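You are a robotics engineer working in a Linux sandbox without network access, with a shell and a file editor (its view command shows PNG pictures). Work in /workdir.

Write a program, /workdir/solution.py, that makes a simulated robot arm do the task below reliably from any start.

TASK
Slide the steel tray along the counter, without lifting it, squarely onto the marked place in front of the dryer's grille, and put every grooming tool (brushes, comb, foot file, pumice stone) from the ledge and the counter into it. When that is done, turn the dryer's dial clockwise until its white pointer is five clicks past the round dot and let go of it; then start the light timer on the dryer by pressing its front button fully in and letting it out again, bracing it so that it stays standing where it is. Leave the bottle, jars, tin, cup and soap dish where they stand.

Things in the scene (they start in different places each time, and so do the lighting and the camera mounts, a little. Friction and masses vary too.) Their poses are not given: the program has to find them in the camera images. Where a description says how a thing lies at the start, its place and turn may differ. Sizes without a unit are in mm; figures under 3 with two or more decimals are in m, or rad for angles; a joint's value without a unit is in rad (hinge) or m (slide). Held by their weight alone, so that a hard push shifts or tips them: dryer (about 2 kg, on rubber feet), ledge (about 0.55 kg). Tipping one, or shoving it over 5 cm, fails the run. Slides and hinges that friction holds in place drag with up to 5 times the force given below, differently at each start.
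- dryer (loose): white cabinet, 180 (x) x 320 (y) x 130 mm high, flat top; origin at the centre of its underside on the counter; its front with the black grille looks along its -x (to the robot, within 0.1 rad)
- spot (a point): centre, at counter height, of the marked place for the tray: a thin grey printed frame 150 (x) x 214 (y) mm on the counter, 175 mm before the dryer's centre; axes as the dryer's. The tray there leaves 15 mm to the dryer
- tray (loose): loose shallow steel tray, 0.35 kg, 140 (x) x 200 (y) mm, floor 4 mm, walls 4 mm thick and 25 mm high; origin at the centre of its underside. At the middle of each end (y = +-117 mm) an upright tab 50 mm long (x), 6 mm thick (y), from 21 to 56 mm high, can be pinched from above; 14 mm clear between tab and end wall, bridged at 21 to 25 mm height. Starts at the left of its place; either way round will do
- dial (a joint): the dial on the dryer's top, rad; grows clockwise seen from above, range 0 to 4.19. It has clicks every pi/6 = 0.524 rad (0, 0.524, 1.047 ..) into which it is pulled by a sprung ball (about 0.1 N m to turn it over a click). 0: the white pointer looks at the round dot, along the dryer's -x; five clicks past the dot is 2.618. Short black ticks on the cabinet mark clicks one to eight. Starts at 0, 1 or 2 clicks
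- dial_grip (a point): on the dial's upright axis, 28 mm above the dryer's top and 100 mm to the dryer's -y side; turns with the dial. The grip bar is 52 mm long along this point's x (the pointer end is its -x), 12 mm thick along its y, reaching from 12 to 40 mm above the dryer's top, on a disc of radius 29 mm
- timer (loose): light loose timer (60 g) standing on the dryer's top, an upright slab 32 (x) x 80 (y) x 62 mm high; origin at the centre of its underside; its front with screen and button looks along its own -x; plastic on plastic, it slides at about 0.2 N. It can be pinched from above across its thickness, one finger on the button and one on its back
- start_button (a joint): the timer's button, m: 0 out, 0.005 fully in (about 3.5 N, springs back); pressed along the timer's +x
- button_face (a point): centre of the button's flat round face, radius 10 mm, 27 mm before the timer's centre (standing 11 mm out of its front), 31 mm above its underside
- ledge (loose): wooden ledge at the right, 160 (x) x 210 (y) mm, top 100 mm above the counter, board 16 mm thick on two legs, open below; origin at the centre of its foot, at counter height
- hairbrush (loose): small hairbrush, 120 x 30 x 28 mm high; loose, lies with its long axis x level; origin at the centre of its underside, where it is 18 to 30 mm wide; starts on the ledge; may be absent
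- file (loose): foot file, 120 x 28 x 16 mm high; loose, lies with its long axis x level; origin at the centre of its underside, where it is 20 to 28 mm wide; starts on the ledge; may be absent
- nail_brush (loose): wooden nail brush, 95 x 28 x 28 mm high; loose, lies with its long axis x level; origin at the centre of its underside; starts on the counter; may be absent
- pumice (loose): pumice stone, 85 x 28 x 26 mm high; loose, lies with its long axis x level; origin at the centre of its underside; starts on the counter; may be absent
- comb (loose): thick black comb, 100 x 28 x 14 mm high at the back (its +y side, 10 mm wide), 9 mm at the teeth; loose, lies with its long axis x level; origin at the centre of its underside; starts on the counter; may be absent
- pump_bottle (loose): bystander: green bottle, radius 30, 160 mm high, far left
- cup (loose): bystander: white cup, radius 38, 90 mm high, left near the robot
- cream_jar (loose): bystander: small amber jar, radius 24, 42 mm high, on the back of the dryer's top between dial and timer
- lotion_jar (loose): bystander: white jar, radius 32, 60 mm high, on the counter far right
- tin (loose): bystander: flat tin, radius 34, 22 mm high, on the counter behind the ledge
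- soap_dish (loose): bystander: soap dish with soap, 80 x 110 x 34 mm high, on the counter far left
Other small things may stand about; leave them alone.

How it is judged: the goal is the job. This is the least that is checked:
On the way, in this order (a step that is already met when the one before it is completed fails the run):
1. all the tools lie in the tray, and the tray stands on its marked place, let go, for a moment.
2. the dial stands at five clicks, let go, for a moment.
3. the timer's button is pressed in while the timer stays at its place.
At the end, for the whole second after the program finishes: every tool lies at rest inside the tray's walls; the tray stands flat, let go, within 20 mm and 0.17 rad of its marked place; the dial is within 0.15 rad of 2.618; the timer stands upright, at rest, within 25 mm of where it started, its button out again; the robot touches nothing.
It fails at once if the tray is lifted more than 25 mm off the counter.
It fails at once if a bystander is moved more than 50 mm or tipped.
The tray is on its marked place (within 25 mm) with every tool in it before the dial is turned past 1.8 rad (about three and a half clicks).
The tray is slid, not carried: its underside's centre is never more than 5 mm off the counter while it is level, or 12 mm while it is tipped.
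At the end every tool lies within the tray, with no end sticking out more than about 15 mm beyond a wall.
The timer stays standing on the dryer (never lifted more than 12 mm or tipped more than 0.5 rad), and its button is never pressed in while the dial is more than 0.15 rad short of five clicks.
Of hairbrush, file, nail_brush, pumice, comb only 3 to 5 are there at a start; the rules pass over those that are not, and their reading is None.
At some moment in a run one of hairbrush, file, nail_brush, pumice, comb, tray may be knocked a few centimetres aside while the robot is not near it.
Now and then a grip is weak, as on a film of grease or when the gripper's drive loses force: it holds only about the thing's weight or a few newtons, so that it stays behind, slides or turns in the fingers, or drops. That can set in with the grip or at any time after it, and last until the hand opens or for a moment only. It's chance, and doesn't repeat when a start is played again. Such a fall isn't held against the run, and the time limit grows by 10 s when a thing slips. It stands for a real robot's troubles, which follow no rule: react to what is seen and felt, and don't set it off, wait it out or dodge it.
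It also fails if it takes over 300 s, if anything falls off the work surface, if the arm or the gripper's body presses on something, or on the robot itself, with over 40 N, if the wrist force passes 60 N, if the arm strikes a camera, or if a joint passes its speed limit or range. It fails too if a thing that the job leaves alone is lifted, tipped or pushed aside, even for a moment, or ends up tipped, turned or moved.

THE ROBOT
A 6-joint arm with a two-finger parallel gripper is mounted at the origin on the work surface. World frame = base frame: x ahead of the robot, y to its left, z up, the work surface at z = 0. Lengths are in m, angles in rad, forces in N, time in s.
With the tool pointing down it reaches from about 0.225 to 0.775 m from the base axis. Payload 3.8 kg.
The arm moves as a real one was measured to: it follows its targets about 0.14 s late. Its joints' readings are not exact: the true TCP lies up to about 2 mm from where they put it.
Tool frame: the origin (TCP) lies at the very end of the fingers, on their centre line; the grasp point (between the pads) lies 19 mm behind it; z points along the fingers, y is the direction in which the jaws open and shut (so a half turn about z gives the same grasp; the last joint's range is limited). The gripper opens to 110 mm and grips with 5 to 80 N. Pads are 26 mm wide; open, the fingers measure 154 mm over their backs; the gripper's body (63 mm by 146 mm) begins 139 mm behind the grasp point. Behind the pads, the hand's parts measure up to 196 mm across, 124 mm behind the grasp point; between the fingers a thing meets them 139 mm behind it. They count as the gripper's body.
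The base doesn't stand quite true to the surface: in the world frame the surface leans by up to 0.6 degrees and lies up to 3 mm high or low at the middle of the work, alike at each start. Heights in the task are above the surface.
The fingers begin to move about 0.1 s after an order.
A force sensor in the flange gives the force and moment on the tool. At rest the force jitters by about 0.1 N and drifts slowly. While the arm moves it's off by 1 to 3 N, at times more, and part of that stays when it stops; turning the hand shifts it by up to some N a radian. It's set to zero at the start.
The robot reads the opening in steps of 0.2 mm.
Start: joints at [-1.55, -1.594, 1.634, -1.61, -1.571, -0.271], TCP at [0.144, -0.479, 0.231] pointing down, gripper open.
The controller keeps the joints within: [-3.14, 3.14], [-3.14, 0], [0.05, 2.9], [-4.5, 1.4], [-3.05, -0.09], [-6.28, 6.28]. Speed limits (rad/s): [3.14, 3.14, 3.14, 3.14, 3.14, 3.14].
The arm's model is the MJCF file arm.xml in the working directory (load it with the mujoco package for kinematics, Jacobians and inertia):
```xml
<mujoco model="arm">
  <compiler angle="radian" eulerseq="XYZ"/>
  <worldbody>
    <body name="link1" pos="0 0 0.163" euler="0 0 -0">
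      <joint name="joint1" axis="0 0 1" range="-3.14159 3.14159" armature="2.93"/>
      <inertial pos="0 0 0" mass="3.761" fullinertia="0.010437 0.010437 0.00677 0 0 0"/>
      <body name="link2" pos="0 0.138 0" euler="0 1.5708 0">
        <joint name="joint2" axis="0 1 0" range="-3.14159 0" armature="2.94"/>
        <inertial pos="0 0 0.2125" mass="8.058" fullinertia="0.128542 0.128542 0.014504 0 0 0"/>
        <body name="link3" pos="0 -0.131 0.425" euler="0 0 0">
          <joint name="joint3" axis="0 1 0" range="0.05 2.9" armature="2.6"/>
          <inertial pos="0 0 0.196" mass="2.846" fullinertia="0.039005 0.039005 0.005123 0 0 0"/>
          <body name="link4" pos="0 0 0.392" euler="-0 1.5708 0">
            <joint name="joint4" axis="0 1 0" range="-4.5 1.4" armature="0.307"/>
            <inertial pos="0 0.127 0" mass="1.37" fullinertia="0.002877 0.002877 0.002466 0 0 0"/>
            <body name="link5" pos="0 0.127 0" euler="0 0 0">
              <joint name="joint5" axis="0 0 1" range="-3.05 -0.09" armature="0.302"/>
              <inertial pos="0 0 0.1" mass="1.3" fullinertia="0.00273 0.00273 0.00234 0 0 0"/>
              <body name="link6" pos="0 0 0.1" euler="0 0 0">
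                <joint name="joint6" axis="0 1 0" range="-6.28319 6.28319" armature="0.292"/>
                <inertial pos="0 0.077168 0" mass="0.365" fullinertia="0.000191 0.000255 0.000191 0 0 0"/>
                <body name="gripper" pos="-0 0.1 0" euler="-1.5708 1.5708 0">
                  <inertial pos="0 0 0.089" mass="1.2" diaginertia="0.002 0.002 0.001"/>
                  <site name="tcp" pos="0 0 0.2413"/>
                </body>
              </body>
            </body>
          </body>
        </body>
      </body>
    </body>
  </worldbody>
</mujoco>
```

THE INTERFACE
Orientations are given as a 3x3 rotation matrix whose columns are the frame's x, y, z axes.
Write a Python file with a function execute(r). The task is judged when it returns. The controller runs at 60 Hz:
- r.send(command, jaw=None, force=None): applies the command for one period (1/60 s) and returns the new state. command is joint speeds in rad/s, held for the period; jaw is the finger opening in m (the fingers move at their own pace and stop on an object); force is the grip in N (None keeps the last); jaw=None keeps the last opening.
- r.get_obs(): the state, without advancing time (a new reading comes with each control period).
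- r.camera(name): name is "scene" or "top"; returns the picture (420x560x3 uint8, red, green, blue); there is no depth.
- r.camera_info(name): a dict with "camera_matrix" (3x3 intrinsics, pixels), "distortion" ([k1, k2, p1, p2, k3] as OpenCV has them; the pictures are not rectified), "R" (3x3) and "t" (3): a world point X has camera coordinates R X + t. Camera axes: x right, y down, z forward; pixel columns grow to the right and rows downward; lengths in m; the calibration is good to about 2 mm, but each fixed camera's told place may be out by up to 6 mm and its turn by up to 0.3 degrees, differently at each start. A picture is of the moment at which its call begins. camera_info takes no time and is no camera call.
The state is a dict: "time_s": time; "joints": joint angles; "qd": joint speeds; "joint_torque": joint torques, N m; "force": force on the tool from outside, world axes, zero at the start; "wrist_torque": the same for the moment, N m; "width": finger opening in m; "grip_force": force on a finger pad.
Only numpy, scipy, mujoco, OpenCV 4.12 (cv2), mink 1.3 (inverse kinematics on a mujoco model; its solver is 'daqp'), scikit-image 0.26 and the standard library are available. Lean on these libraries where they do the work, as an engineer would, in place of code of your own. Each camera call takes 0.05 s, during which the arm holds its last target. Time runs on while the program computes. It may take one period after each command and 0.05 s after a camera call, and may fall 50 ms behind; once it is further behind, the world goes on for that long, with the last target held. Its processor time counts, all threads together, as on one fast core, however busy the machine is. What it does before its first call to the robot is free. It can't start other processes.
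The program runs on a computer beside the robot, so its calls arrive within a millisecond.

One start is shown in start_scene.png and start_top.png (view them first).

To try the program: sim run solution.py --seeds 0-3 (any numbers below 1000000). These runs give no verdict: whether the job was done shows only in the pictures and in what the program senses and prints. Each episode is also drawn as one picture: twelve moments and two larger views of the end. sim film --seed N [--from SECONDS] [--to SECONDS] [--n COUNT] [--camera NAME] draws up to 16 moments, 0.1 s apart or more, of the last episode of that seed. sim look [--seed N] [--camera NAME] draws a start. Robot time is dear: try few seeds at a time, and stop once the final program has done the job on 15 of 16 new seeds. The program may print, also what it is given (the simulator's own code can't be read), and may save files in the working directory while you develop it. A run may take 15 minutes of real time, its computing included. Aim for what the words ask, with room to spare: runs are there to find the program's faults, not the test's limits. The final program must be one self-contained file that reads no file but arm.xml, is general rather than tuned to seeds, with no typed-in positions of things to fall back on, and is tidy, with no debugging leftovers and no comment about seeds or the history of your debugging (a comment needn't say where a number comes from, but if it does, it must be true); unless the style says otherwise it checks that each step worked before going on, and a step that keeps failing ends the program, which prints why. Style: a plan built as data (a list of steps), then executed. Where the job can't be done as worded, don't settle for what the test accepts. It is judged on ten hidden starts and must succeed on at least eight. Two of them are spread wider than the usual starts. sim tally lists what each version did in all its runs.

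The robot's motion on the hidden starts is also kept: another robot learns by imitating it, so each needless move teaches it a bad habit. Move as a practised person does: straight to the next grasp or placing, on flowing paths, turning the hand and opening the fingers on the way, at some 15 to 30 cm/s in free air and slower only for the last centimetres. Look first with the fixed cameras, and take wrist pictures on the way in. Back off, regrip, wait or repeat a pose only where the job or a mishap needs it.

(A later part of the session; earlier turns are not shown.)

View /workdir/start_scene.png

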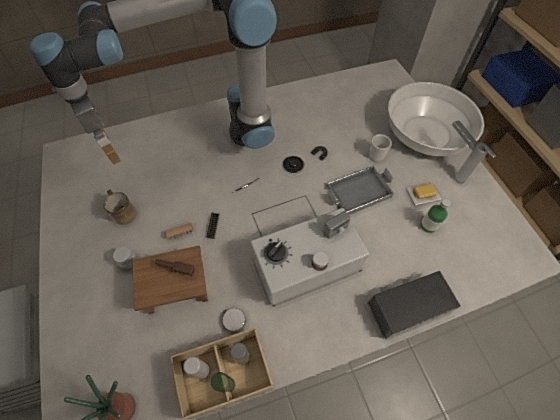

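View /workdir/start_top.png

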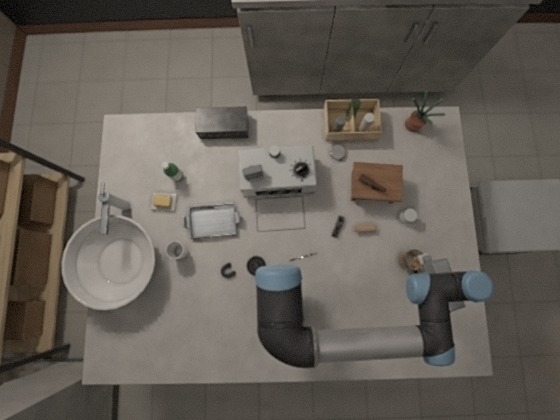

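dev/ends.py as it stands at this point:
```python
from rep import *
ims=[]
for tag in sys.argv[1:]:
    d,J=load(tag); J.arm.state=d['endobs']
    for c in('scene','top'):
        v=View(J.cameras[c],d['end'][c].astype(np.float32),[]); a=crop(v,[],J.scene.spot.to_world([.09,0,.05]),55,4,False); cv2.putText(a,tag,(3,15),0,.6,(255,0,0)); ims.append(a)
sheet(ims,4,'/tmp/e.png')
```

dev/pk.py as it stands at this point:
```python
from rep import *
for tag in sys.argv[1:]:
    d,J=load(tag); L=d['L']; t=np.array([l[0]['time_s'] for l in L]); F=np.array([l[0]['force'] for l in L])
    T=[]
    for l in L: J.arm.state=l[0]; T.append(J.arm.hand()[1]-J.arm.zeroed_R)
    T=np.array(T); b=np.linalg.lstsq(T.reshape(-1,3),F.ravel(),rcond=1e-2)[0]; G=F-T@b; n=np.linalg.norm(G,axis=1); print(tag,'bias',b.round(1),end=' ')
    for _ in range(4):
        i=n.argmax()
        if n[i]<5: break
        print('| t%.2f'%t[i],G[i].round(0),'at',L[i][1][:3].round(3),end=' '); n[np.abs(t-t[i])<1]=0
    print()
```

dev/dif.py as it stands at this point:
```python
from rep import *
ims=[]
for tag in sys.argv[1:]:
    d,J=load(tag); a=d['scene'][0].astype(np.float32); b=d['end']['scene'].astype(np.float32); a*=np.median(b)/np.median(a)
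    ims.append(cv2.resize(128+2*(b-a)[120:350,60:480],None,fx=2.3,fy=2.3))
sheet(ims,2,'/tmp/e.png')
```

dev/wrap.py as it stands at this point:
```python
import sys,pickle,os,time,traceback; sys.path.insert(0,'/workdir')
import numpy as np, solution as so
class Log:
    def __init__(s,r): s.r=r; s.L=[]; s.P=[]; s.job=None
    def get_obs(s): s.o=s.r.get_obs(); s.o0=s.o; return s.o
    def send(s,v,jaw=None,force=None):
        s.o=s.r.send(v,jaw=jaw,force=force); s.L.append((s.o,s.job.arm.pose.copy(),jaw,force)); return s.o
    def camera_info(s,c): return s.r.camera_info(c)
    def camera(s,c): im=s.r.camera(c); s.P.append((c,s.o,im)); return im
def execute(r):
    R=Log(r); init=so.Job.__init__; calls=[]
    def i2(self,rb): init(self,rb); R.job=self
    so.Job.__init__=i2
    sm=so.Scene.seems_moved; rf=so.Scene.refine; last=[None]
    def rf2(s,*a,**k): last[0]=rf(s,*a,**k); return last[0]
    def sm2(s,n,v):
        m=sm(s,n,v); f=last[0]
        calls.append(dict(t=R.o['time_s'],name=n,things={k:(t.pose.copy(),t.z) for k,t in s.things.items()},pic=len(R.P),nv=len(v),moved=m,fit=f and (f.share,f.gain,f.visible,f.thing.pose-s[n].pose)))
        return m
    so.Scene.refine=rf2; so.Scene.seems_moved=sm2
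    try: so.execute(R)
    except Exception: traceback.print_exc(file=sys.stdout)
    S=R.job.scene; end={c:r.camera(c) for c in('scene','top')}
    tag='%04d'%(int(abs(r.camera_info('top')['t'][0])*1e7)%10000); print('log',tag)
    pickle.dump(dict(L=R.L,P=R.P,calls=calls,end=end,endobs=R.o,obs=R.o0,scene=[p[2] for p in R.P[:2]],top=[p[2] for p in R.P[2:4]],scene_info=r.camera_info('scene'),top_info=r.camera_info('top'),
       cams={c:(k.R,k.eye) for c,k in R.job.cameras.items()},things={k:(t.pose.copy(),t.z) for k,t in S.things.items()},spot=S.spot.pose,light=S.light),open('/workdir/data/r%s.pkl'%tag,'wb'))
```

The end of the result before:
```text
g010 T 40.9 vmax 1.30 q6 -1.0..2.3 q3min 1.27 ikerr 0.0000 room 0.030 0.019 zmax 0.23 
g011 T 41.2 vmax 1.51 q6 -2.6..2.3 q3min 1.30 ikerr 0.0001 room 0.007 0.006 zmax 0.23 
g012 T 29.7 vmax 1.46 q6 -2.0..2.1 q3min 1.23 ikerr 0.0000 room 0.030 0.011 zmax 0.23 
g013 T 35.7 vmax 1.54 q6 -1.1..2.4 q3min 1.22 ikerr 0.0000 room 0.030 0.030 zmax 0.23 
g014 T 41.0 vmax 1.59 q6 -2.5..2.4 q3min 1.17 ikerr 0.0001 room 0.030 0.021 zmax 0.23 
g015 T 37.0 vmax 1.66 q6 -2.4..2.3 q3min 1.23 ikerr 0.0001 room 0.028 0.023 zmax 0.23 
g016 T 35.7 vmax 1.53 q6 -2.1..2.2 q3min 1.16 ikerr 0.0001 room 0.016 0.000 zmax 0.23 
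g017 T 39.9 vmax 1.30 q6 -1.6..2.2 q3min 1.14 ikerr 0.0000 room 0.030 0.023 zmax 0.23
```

```bash
cd /workdir && sed -i 's/m=sm(s,n,v); f=last\[0\]/last[0]=None; m=sm(s,n,v); f=last[0]/' dev/wrap.py && sim run dev/wrap.py --seeds 100-103
```

```text
seed 100: ran (35.23 s, 2.51 s of it while the program computed)
  peaks (forces smoothed over 0.04 s; joint_speed as a share of its limit): {'wrist_N': 21.72, 'joint_speed': 0.46}
  printed:
      9.2 s  done: slide the tray onto its place
     14.7 s  done: put the file in the tray
     19.1 s  done: put the comb in the tray
     23.2 s  done: put the pumice in the tray
     27.9 s  done: turn the dial to five clicks
     31.8 s  done: start the timer
     33.7 s  done: withdraw and check
    log 2541
seed 101: ran (37.23 s, 2.83 s of it while the program computed)
  peaks (forces smoothed over 0.04 s; joint_speed as a share of its limit): {'wrist_N': 2.75, 'joint_speed': 0.5}
  printed:
      9.4 s  done: slide the tray onto its place
     14.0 s  done: put the file in the tray
     19.5 s  done: put the hairbrush in the tray
     24.3 s  done: put the comb in the tray
     29.3 s  done: turn the dial to five clicks
     33.7 s  done: start the timer
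     35.7 s  done: withdraw and check
    log 8228
seed 102: ran (54.77 s, 3.22 s of it while the program computed)
  peaks (forces smoothed over 0.04 s; joint_speed as a share of its limit): {'wrist_N': 8.11, 'joint_speed': 0.47}
  printed:
      9.7 s  done: slide the tray onto its place
     15.1 s  done: put the file in the tray
     20.0 s  done: put the hairbrush in the tray
     23.0 s  could not put the comb in the tray: the tool slipped out of the fingers
     30.2 s  done: put the comb in the tray
     32.0 s  could not put the pumice in the tray: the pumice seems to have moved
     36.5 s  done: put the pumice in the tray
     41.6 s  done: put the nail_brush in the tray
     47.0 s  done: turn the dial to five clicks
     51.3 s  done: start the timer
     53.2 s  done: withdraw and check
    log 3229
seed 103: ran (42.88 s, 2.87 s of it while the program computed)
  peaks (forces smoothed over 0.04 s; joint_speed as a share of its limit): {'wrist_N': 23.0, 'joint_speed': 0.41}
  printed:
      8.8 s  done: slide the tray onto its place
     13.2 s  done: put the hairbrush in the tray
     19.8 s  done: put the comb in the tray
     26.0 s  done: put the pumice in the tray
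     30.8 s  done: put the nail_brush in the tray
     36.1 s  done: turn the dial to five clicks
     39.6 s  done: start the timer
     41.3 s  done: withdraw and check
    log 6659
seed 100 drawn, picture: /workdir/pics/film_31_100.png
seed 101 drawn, picture: /workdir/pics/film_31_101.png
seed 102 drawn, picture: /workdir/pics/film_31_102.png
seed 103 drawn, picture: /workdir/pics/film_31_103.png
4 run
```

```bash
cd /workdir && export OPENBLAS_NUM_THREADS=1 OMP_NUM_THREADS=1; python dev/ends.py 2541 8228 3229 6659; python dev/pk.py 2541 8228 3229 6659; cat dev/ser.py; sim tally | tail -2
```

View /tmp/e.png

View /workdir/pics/film_31_100.png

```text
2541 bias [-4.4 -0.   0. ] | t14.34 [-5.  1. 28.] at [ 0.477 -0.105  0.017] | t27.27 [-6.  3.  3.] at [ 0.62  -0.149  0.147] 
8228 bias [ 5.2 -0.3 -0. ] | t6.62 [1. 6. 0.] at [0.389 0.122 0.034] 
3229 bias [ 0.2 -0.5  0. ] | t45.69 [-8. -3.  3.] at [ 0.683 -0.058  0.147] | t35.42 [-2. -2. -4.] at [0.525 0.044 0.092] 
6659 bias [-1.6  2.8 -2.3] | t13.12 [-5.  0. 24.] at [ 0.506 -0.014  0.015] | t34.77 [-5. -3.  3.] at [ 0.647 -0.051  0.147] 
from rep import *
d,J=load(sys.argv[1])
for o,p,j,f in d['L']:
    if float(sys.argv[2])<o['time_s']<float(sys.argv[3]):
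        J.arm.state=o; print('%.2f'%o['time_s'],(J.arm.hand()[0]*1000).round(1),'yaw %.2f w %.1f gf %.1f'%(p[3],o['width']*1000,o['grip_force']),o['force'].round(1))
version 6, dev/wrap.py: 4 runs, on seeds 100-103; peak wrist force 23 N, highest fall 0 mm, largest shift of a thing to be left alone 4 mm
The program as it stands hasn't run.
```

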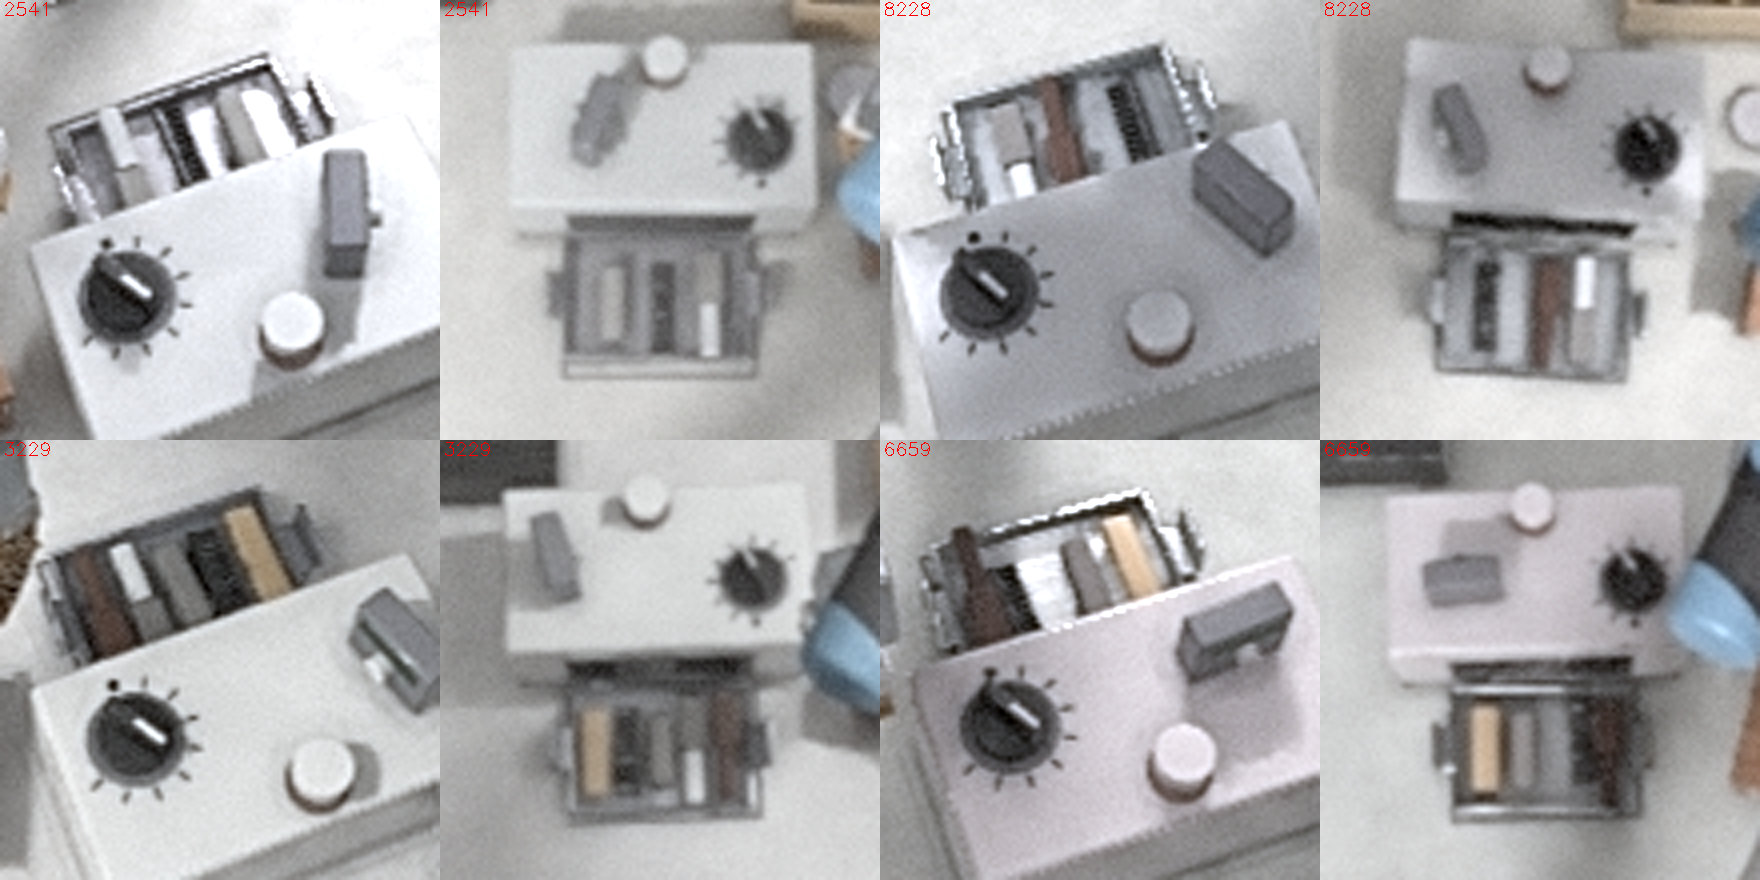

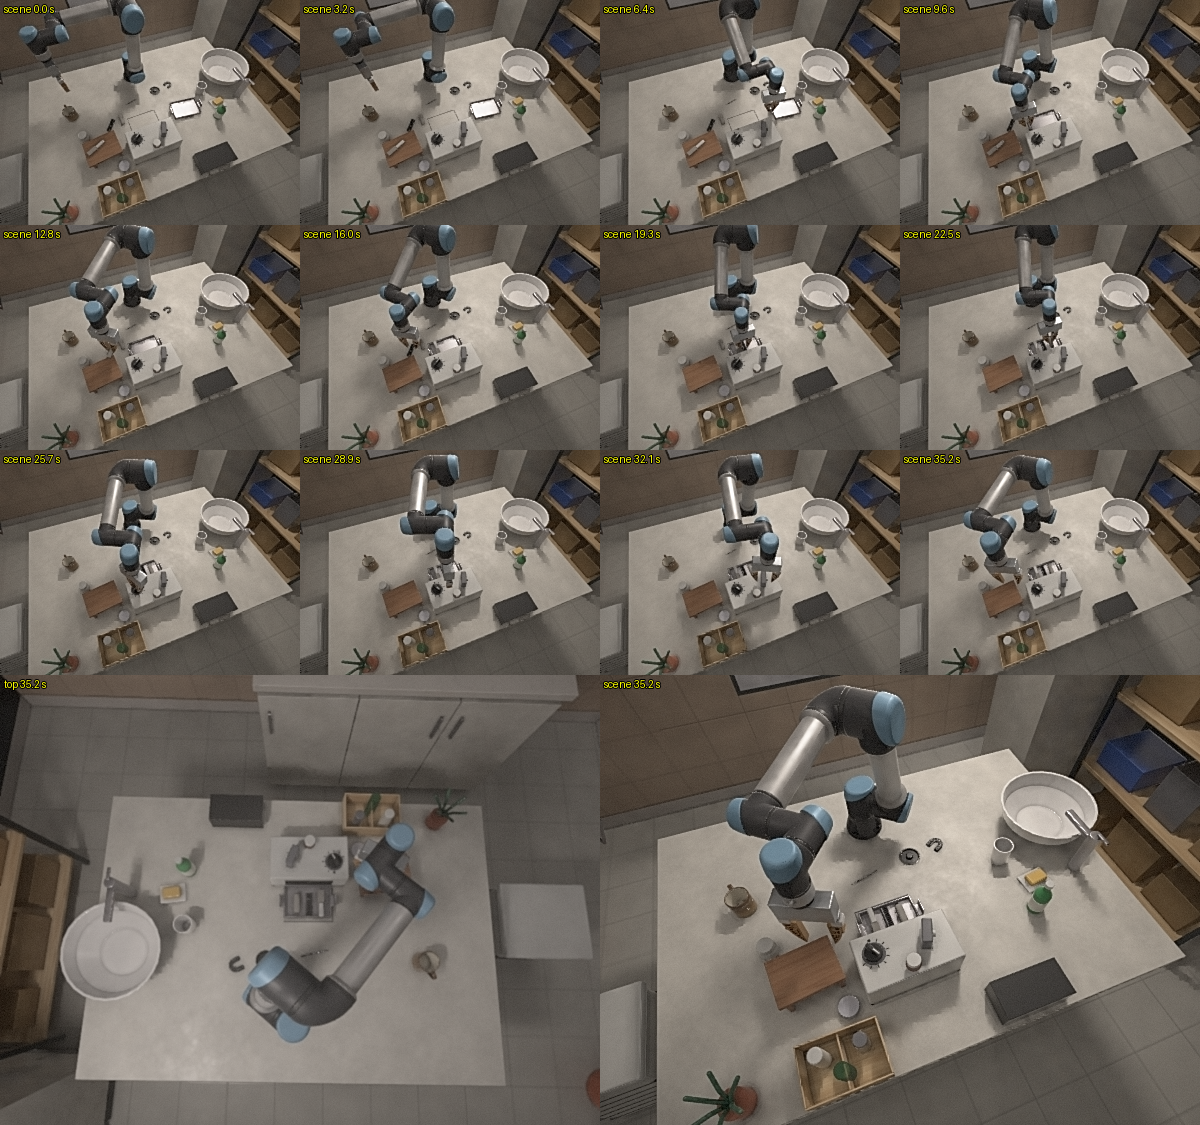

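```bash
cd /workdir && export OPENBLAS_NUM_THREADS=1 OMP_NUM_THREADS=1; python dev/rep.py 2541 | grep -v '^[0-9.]* *\(comb\|pumice\) *nv2'; cp /tmp/c.png /tmp/c1.png; python dev/ser.py 2541 13.9 14.8; python dev/rep.py 6659; python dev/ser.py 6659 12.7 13.5; python dev/dif.py 2541 8228 3229 6659
```

View /tmp/c1.png

View /tmp/c.png

View /tmp/e.png

```text
5.3 tray       nv1       None
9.2 tray       nv2       share 0.32 gain 2264 vis 0.62 d [  2.5  -0.4 -10.3]
10.7 file       nv1       None
11.5 tray       nv2       share 0.21 gain 1898 vis 1.00 d [  2.5   2.5 -14.2]
13.4 tray       nv1       None
15.6 comb       nv1       None
16.5 tray       nv2       None
16.5 file       nv2       share 0.39 gain 555 vis 0.87 d [-0.5  0.5  4.7]
17.9 tray       nv1       None
19.9 pumice     nv1       None
20.8 tray       nv2       None
20.8 file       nv2       share 0.46 gain 515 vis 0.87 d [-0.9  0.6  1.5]
22.0 tray       nv1       None
25.4 tray       nv2       None
25.4 file       nv2       share 0.69 gain 351 vis 0.87 d [ 3.  -1.9  6.1]
33.7 tray       nv2       None
33.7 file       nv2       share 0.45 gain 590 vis 0.87 d [0. 0. 0.]
13.91 [ 476.8 -104.3   35.4] yaw 3.16 w 25.8 gf 25.0 [ 2.8  4.5 -0.8]
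13.93 [ 476.8 -104.3   34.2] yaw 3.16 w 25.8 gf 25.0 [ 3.6  4.3 -0.9]
13.94 [ 476.8 -104.3   33. ] yaw 3.16 w 25.8 gf 25.0 [ 3.2  3.7 -0.3]
13.96 [ 476.9 -104.3   31.9] yaw 3.16 w 25.8 gf 25.0 [3.5 3.4 0.5]
13.97 [ 476.9 -104.3   31. ] yaw 3.16 w 25.8 gf 25.0 [3.2 3.7 0.1]
13.99 [ 476.9 -104.3   30. ] yaw 3.16 w 25.8 gf 25.0 [ 2.9  3.7 -0. ]
14.01 [ 476.9 -104.3   29.1] yaw 3.16 w 25.8 gf 25.0 [3.1 3.6 0.2]
14.03 [ 476.9 -104.3   28.2] yaw 3.16 w 25.8 gf 25.0 [ 3.4  3.7 -0.1]
14.04 [ 476.9 -104.3   27.4] yaw 3.16 w 25.8 gf 25.0 [ 3.6  4.  -0.2]
14.06 [ 477.  -104.3   26.6] yaw 3.16 w 25.8 gf 25.0 [3.7 4.1 1.3]
14.07 [ 477.  -104.3   25.8] yaw 3.16 w 25.8 gf 25.0 [3.4 4.  2.2]
14.09 [ 477.1 -104.4   25.1] yaw 3.16 w 25.8 gf 25.0 [3.9 3.5 2.2]
14.11 [ 477.1 -104.4   24.3] yaw 3.16 w 25.8 gf 25.0 [4.  3.7 2.7]
14.12 [ 477.1 -104.4   23.6] yaw 3.16 w 25.8 gf 25.0 [4.2 3.6 2.8]
14.14 [ 477.2 -104.4   22.8] yaw 3.16 w 25.8 gf 25.0 [4.  3.1 3. ]
14.16 [ 477.2 -104.4   22.1] yaw 3.16 w 25.8 gf 25.0 [3.7 3.1 2.6]
14.18 [ 477.2 -104.5   21.3] yaw 3.16 w 25.8 gf 25.0 [4.1 2.7 3. ]
14.19 [ 477.2 -104.5   20.6] yaw 3.16 w 25.8 gf 25.0 [3.8 3.1 3.3]
14.21 [ 477.3 -104.5   19.9] yaw 3.16 w 25.8 gf 25.0 [3.7 3.3 3.2]
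14.22 [ 477.3 -104.5   19.1] yaw 3.16 w 25.8 gf 25.0 [3.7 3.  3.2]
14.24 [ 477.3 -104.5   18.4] yaw 3.16 w 25.8 gf 25.0 [3.4 3.  4. ]
14.26 [ 477.3 -104.5   17.6] yaw 3.16 w 25.8 gf 25.0 [4.  2.9 3.5]
14.28 [ 477.3 -104.5   16.9] yaw 3.16 w 25.8 gf 25.0 [3.7 2.7 3.5]
14.29 [ 477.3 -104.5   16.2] yaw 3.16 w 25.8 gf 25.0 [3.1 2.6 4.2]
14.31 [ 477.3 -104.5   15.4] yaw 3.16 w 25.8 gf 25.0 [ 1.7  3.7 10.4]
14.32 [ 477.4 -104.6   14.8] yaw 3.16 w 25.8 gf 25.0 [-1.4  5.7 24.5]
14.34 [ 477.6 -104.7   14.4] yaw 3.16 w 25.8 gf 25.0 [-1.9  5.6 28. ]
14.36 [ 477.8 -104.8   14.3] yaw 3.16 w 25.8 gf 25.0 [-2.1  6.1 27.8]
14.38 [ 477.7 -104.8   14.4] yaw 3.16 w 25.8 gf 25.0 [ 0.2  5.2 18.1]
14.39 [ 477.7 -104.8   14.7] yaw 3.16 w 25.8 gf 25.0 [4.1 3.5 6.4]
14.41 [ 477.6 -104.7   14.9] yaw 3.16 w 25.8 gf 25.0 [3.8 3.2 2.3]
14.43 [ 477.5 -104.7   15.1] yaw 3.16 w 25.8 gf 25.0 [3.5 3.3 1.5]
14.44 [ 477.4 -104.6   15.4] yaw 3.16 w 25.8 gf 25.0 [3.4 3.2 1.5]
14.46 [ 477.3 -104.6   15.6] yaw 3.16 w 25.8 gf 25.0 [3.2 3.2 1.1]
14.47 [ 477.3 -104.6   15.9] yaw 3.16 w 25.8 gf 25.0 [3.4 3.1 1.5]
14.49 [ 477.3 -104.6   16.1] yaw 3.16 w 25.8 gf 25.0 [3.  3.1 1. ]
14.51 [ 477.3 -104.6   16.3] yaw 3.16 w 25.8 gf 25.0 [3.1 3.  1.1]
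14.53 [ 477.3 -104.6   16.4] yaw 3.16 w 25.8 gf 25.0 [3.2 3.4 1.1]
14.54 [ 477.3 -104.6   16.5] yaw 3.16 w 25.8 gf 25.0 [3.4 3.3 1. ]
14.56 [ 477.3 -104.6   16.6] yaw 3.16 w 25.8 gf 25.0 [3.4 3.2 1. ]
14.57 [ 477.3 -104.6   16.7] yaw 3.16 w 25.8 gf 25.0 [3.4 3.4 0.5]
14.59 [ 477.3 -104.6   16.7] yaw 3.16 w 25.8 gf 25.0 [3.  3.2 0.6]
14.61 [ 477.3 -104.6   16.8] yaw 3.16 w 25.8 gf 25.0 [3.2 3.7 0.7]
14.62 [ 477.3 -104.6   16.8] yaw 3.16 w 25.8 gf 25.0 [3.2 3.6 0.4]
14.64 [ 477.3 -104.6   16.9] yaw 3.16 w 25.8 gf 25.0 [3.1 3.4 0.6]
14.66 [ 477.3 -104.6   16.9] yaw 3.16 w 25.8 gf 25.0 [3.  3.2 0.5]
14.68 [ 477.3 -104.6   16.9] yaw 3.16 w 25.8 gf 25.0 [3.2 3.3 0.4]
14.69 [ 477.3 -104.6   16.9] yaw 3.16 w 25.8 gf 25.0 [3.1 3.6 0.5]
14.71 [ 477.2 -104.6   16.9] yaw 3.16 w 27.5 gf 3.1 [3.2 3.7 0.5]
14.72 [ 477.2 -104.6   16.9] yaw 3.16 w 29.6 gf 0.0 [2.7 3.6 0.3]
14.74 [ 477.2 -104.6   16.9] yaw 3.16 w 31.1 gf 0.0 [2.9 3.5 0.2]
14.76 [ 477.2 -104.6   16.9] yaw 3.16 w 32.2 gf 0.0 [3.  3.7 0.3]
14.78 [ 477.2 -104.6   16.9] yaw 3.16 w 33.0 gf 0.0 [2.9 3.7 0.4]
14.79 [ 477.2 -104.6   16.9] yaw 3.16 w 33.4 gf 0.0 [2.7 3.6 0.4]
5.5 tray       nv1       None
8.8 tray       nv2       share 0.46 gain 1094 vis 0.56 d [-0.3  0.2  4.9]
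9.7 hairbrush  nv1       None
10.7 tray       nv2       None
12.0 tray       nv1       None
15.3 comb       nv1       None
16.0 tray       nv2       None
16.0 hairbrush  nv2       share 0.57 gain 1302 vis 0.88 d [ -0.   -0.2 -44.3]
18.6 tray       nv1       None
21.7 pumice     nv1       None
22.7 tray       nv2       None
22.7 hairbrush  nv2       share 0.44 gain 663 vis 0.88 d [ 1.3 -1.9 11.4]
22.7 comb       nv2       share 0.50 gain 1081 vis 1.00 d [  1.4  -1.2 -10.1]
24.8 tray       nv1       None
27.2 nail_brush nv1       None
28.2 tray       nv2       None
28.2 hairbrush  nv2       share 0.16 gain 143 vis 0.88 d [ 5.1 -2.2 87.1]
28.2 comb       nv2 MOVED share 0.35 gain 330 vis 1.00 d [-5.9  5.2  7.1]
28.2 pumice     nv2       share 0.37 gain 382 vis 1.00 d [ 5.1 -1.1 -9.1]
29.6 tray       nv1       None
32.8 tray       nv2       None
32.8 hairbrush  nv2       share 0.18 gain 48 vis 0.88 d [ 0.9 -1.2 30.8]
32.8 comb       nv2 MOVED share 0.48 gain 159 vis 1.00 d [-1.3  7.5 54.3]
32.8 pumice     nv2       share 0.40 gain 105 vis 1.00 d [ -1.8   0.6 -71.2]
32.8 nail_brush nv2       share 0.67 gain 431 vis 1.00 d [1.2 1.9 0.3]
41.3 tray       nv2       None
41.3 hairbrush  nv2       share 0.16 gain 101 vis 0.88 d [ 1.7 -2.  91.2]
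41.3 comb       nv2 MOVED share 0.41 gain 443 vis 1.00 d [ 0.1  6.  22.2]
41.3 pumice     nv2       share 0.43 gain 330 vis 1.00 d [ -0.1   1.9 -11.4]
41.3 nail_brush nv2       share 0.51 gain 595 vis 1.00 d [1.2 1.5 2.3]
12.71 [506.4 -14.1  29.7] yaw 3.16 w 28.1 gf 24.7 [-1.   3.6  1.6]
12.72 [506.4 -14.1  28.9] yaw 3.16 w 28.1 gf 24.8 [-0.8  3.4  2. ]
12.74 [506.5 -14.1  28.2] yaw 3.16 w 28.1 gf 24.8 [-0.5  3.7  2.1]
12.76 [506.5 -14.1  27.5] yaw 3.16 w 28.1 gf 24.8 [-0.3  3.5  1.7]
12.78 [506.5 -14.2  26.7] yaw 3.16 w 28.1 gf 24.8 [-0.6  3.6  1.9]
12.79 [506.6 -14.2  26. ] yaw 3.16 w 28.1 gf 24.8 [-0.3  2.8  2.3]
12.81 [506.6 -14.2  25.3] yaw 3.16 w 28.1 gf 24.8 [-0.3  3.   3. ]
12.82 [506.6 -14.2  24.5] yaw 3.16 w 27.9 gf 24.8 [-0.1  3.4  2.8]
12.84 [506.6 -14.2  23.8] yaw 3.16 w 27.9 gf 24.8 [-0.8  3.9  3.1]
12.86 [506.6 -14.2  23. ] yaw 3.16 w 27.9 gf 24.8 [-0.5  4.   3.1]
12.88 [506.6 -14.2  22.3] yaw 3.16 w 27.9 gf 24.8 [-1.   3.6  3.2]
12.89 [506.6 -14.2  21.5] yaw 3.16 w 27.9 gf 24.9 [-1.7  3.6  3.4]
12.91 [506.6 -14.2  20.8] yaw 3.16 w 27.9 gf 24.9 [-1.4  3.3  3.6]
12.93 [506.6 -14.2  20.1] yaw 3.16 w 27.9 gf 24.9 [-1.1  3.5  3.7]
12.94 [506.5 -14.1  19.4] yaw 3.16 w 27.9 gf 24.9 [-1.5  3.4  3.5]
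12.96 [506.5 -14.1  18.8] yaw 3.16 w 27.9 gf 24.9 [-0.7  3.8  3.1]
12.97 [506.5 -14.1  18.2] yaw 3.16 w 27.9 gf 24.9 [-0.9  3.6  2.6]
12.99 [506.5 -14.1  17.7] yaw 3.16 w 27.9 gf 24.9 [-2.3  3.   9. ]
13.01 [506.6 -14.3  17.4] yaw 3.16 w 27.9 gf 24.9 [-4.1  2.1 14.2]
13.03 [506.7 -14.4  17.2] yaw 3.16 w 27.9 gf 24.9 [-5.3  3.3 18. ]
13.04 [506.8 -14.4  17. ] yaw 3.16 w 27.9 gf 24.9 [-5.4  3.8 20.3]
13.06 [506.9 -14.5  16.9] yaw 3.16 w 27.9 gf 24.9 [-5.9  3.6 21.4]
13.07 [507.  -14.5  16.9] yaw 3.16 w 27.9 gf 24.9 [-5.9  4.  21.8]
13.09 [507.1 -14.5  16.8] yaw 3.16 w 27.9 gf 24.9 [-5.7  3.9 22.8]
13.11 [507.2 -14.5  16.8] yaw 3.16 w 27.9 gf 24.9 [-6.   3.9 23.6]
13.12 [507.2 -14.5  16.8] yaw 3.16 w 27.9 gf 24.9 [-6.4  3.9 24.3]
13.14 [507.3 -14.5  16.8] yaw 3.16 w 27.9 gf 24.9 [-6.3  4.2 24.1]
13.16 [507.3 -14.5  16.7] yaw 3.16 w 29.4 gf 3.2 [-0.5  3.7  6.2]
13.18 [507.2 -14.4  16.4] yaw 3.16 w 31.7 gf 0.0 [-2.   4.2  0. ]
13.19 [506.8 -14.3  16.1] yaw 3.16 w 33.2 gf 0.0 [-2.   4.  -0.1]
13.21 [506.6 -14.2  15.8] yaw 3.16 w 34.3 gf 0.0 [-2.   4.3 -0.3]
13.22 [506.5 -14.2  15.6] yaw 3.16 w 35.1 gf 0.0 [-2.1  3.9 -0.2]
13.24 [506.4 -14.1  15.5] yaw 3.16 w 35.6 gf 0.0 [-1.5  3.8 -0.5]
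13.26 [506.3 -14.1  15.4] yaw 3.16 w 36.0 gf 0.0 [-1.5  3.2  0.2]
13.28 [506.3 -14.1  15.4] yaw 3.16 w 36.2 gf 0.0 [-1.5  3.6 -0.1]
13.29 [506.3 -14.1  15.4] yaw 3.16 w 36.4 gf 0.0 [-1.6  3.8  0. ]
13.31 [506.2 -14.1  15.5] yaw 3.16 w 36.6 gf 0.0 [-1.5  3.4 -0.3]
13.32 [506.2 -14.1  15.7] yaw 3.16 w 36.6 gf 0.0 [-0.9  3.4 -0.6]
13.34 [506.2 -14.1  15.9] yaw 3.16 w 36.8 gf 0.0 [-1.2  3.6 -0.4]
13.36 [506.2 -14.1  16.3] yaw 3.16 w 36.8 gf 0.0 [-1.2  3.7 -0.4]
13.38 [506.1 -14.1  16.8] yaw 3.16 w 36.8 gf 0.0 [-0.9  4.2 -0.7]
13.39 [506.1 -14.1  17.5] yaw 3.16 w 36.8 gf 0.0 [-1.7  3.8 -1.3]
13.41 [506.1 -14.   18.4] yaw 3.16 w 36.8 gf 0.0 [-1.4  3.5 -1.5]
13.43 [506.1 -14.   19.5] yaw 3.16 w 36.8 gf 0.0 [-1.9  3.4 -2.1]
13.44 [506.  -14.   20.8] yaw 3.16 w 36.8 gf 0.0 [-2.   3.  -1.3]
13.46 [506.  -14.   22.3] yaw 3.16 w 36.8 gf 0.0 [-2.2  3.4 -1.5]
13.47 [506. -14.  24.] yaw 3.16 w 36.8 gf 0.0 [-1.   3.4 -1.7]
13.49 [506.  -14.1  26. ] yaw 3.16 w 36.8 gf 0.0 [-2.4  3.7 -1.8]
```

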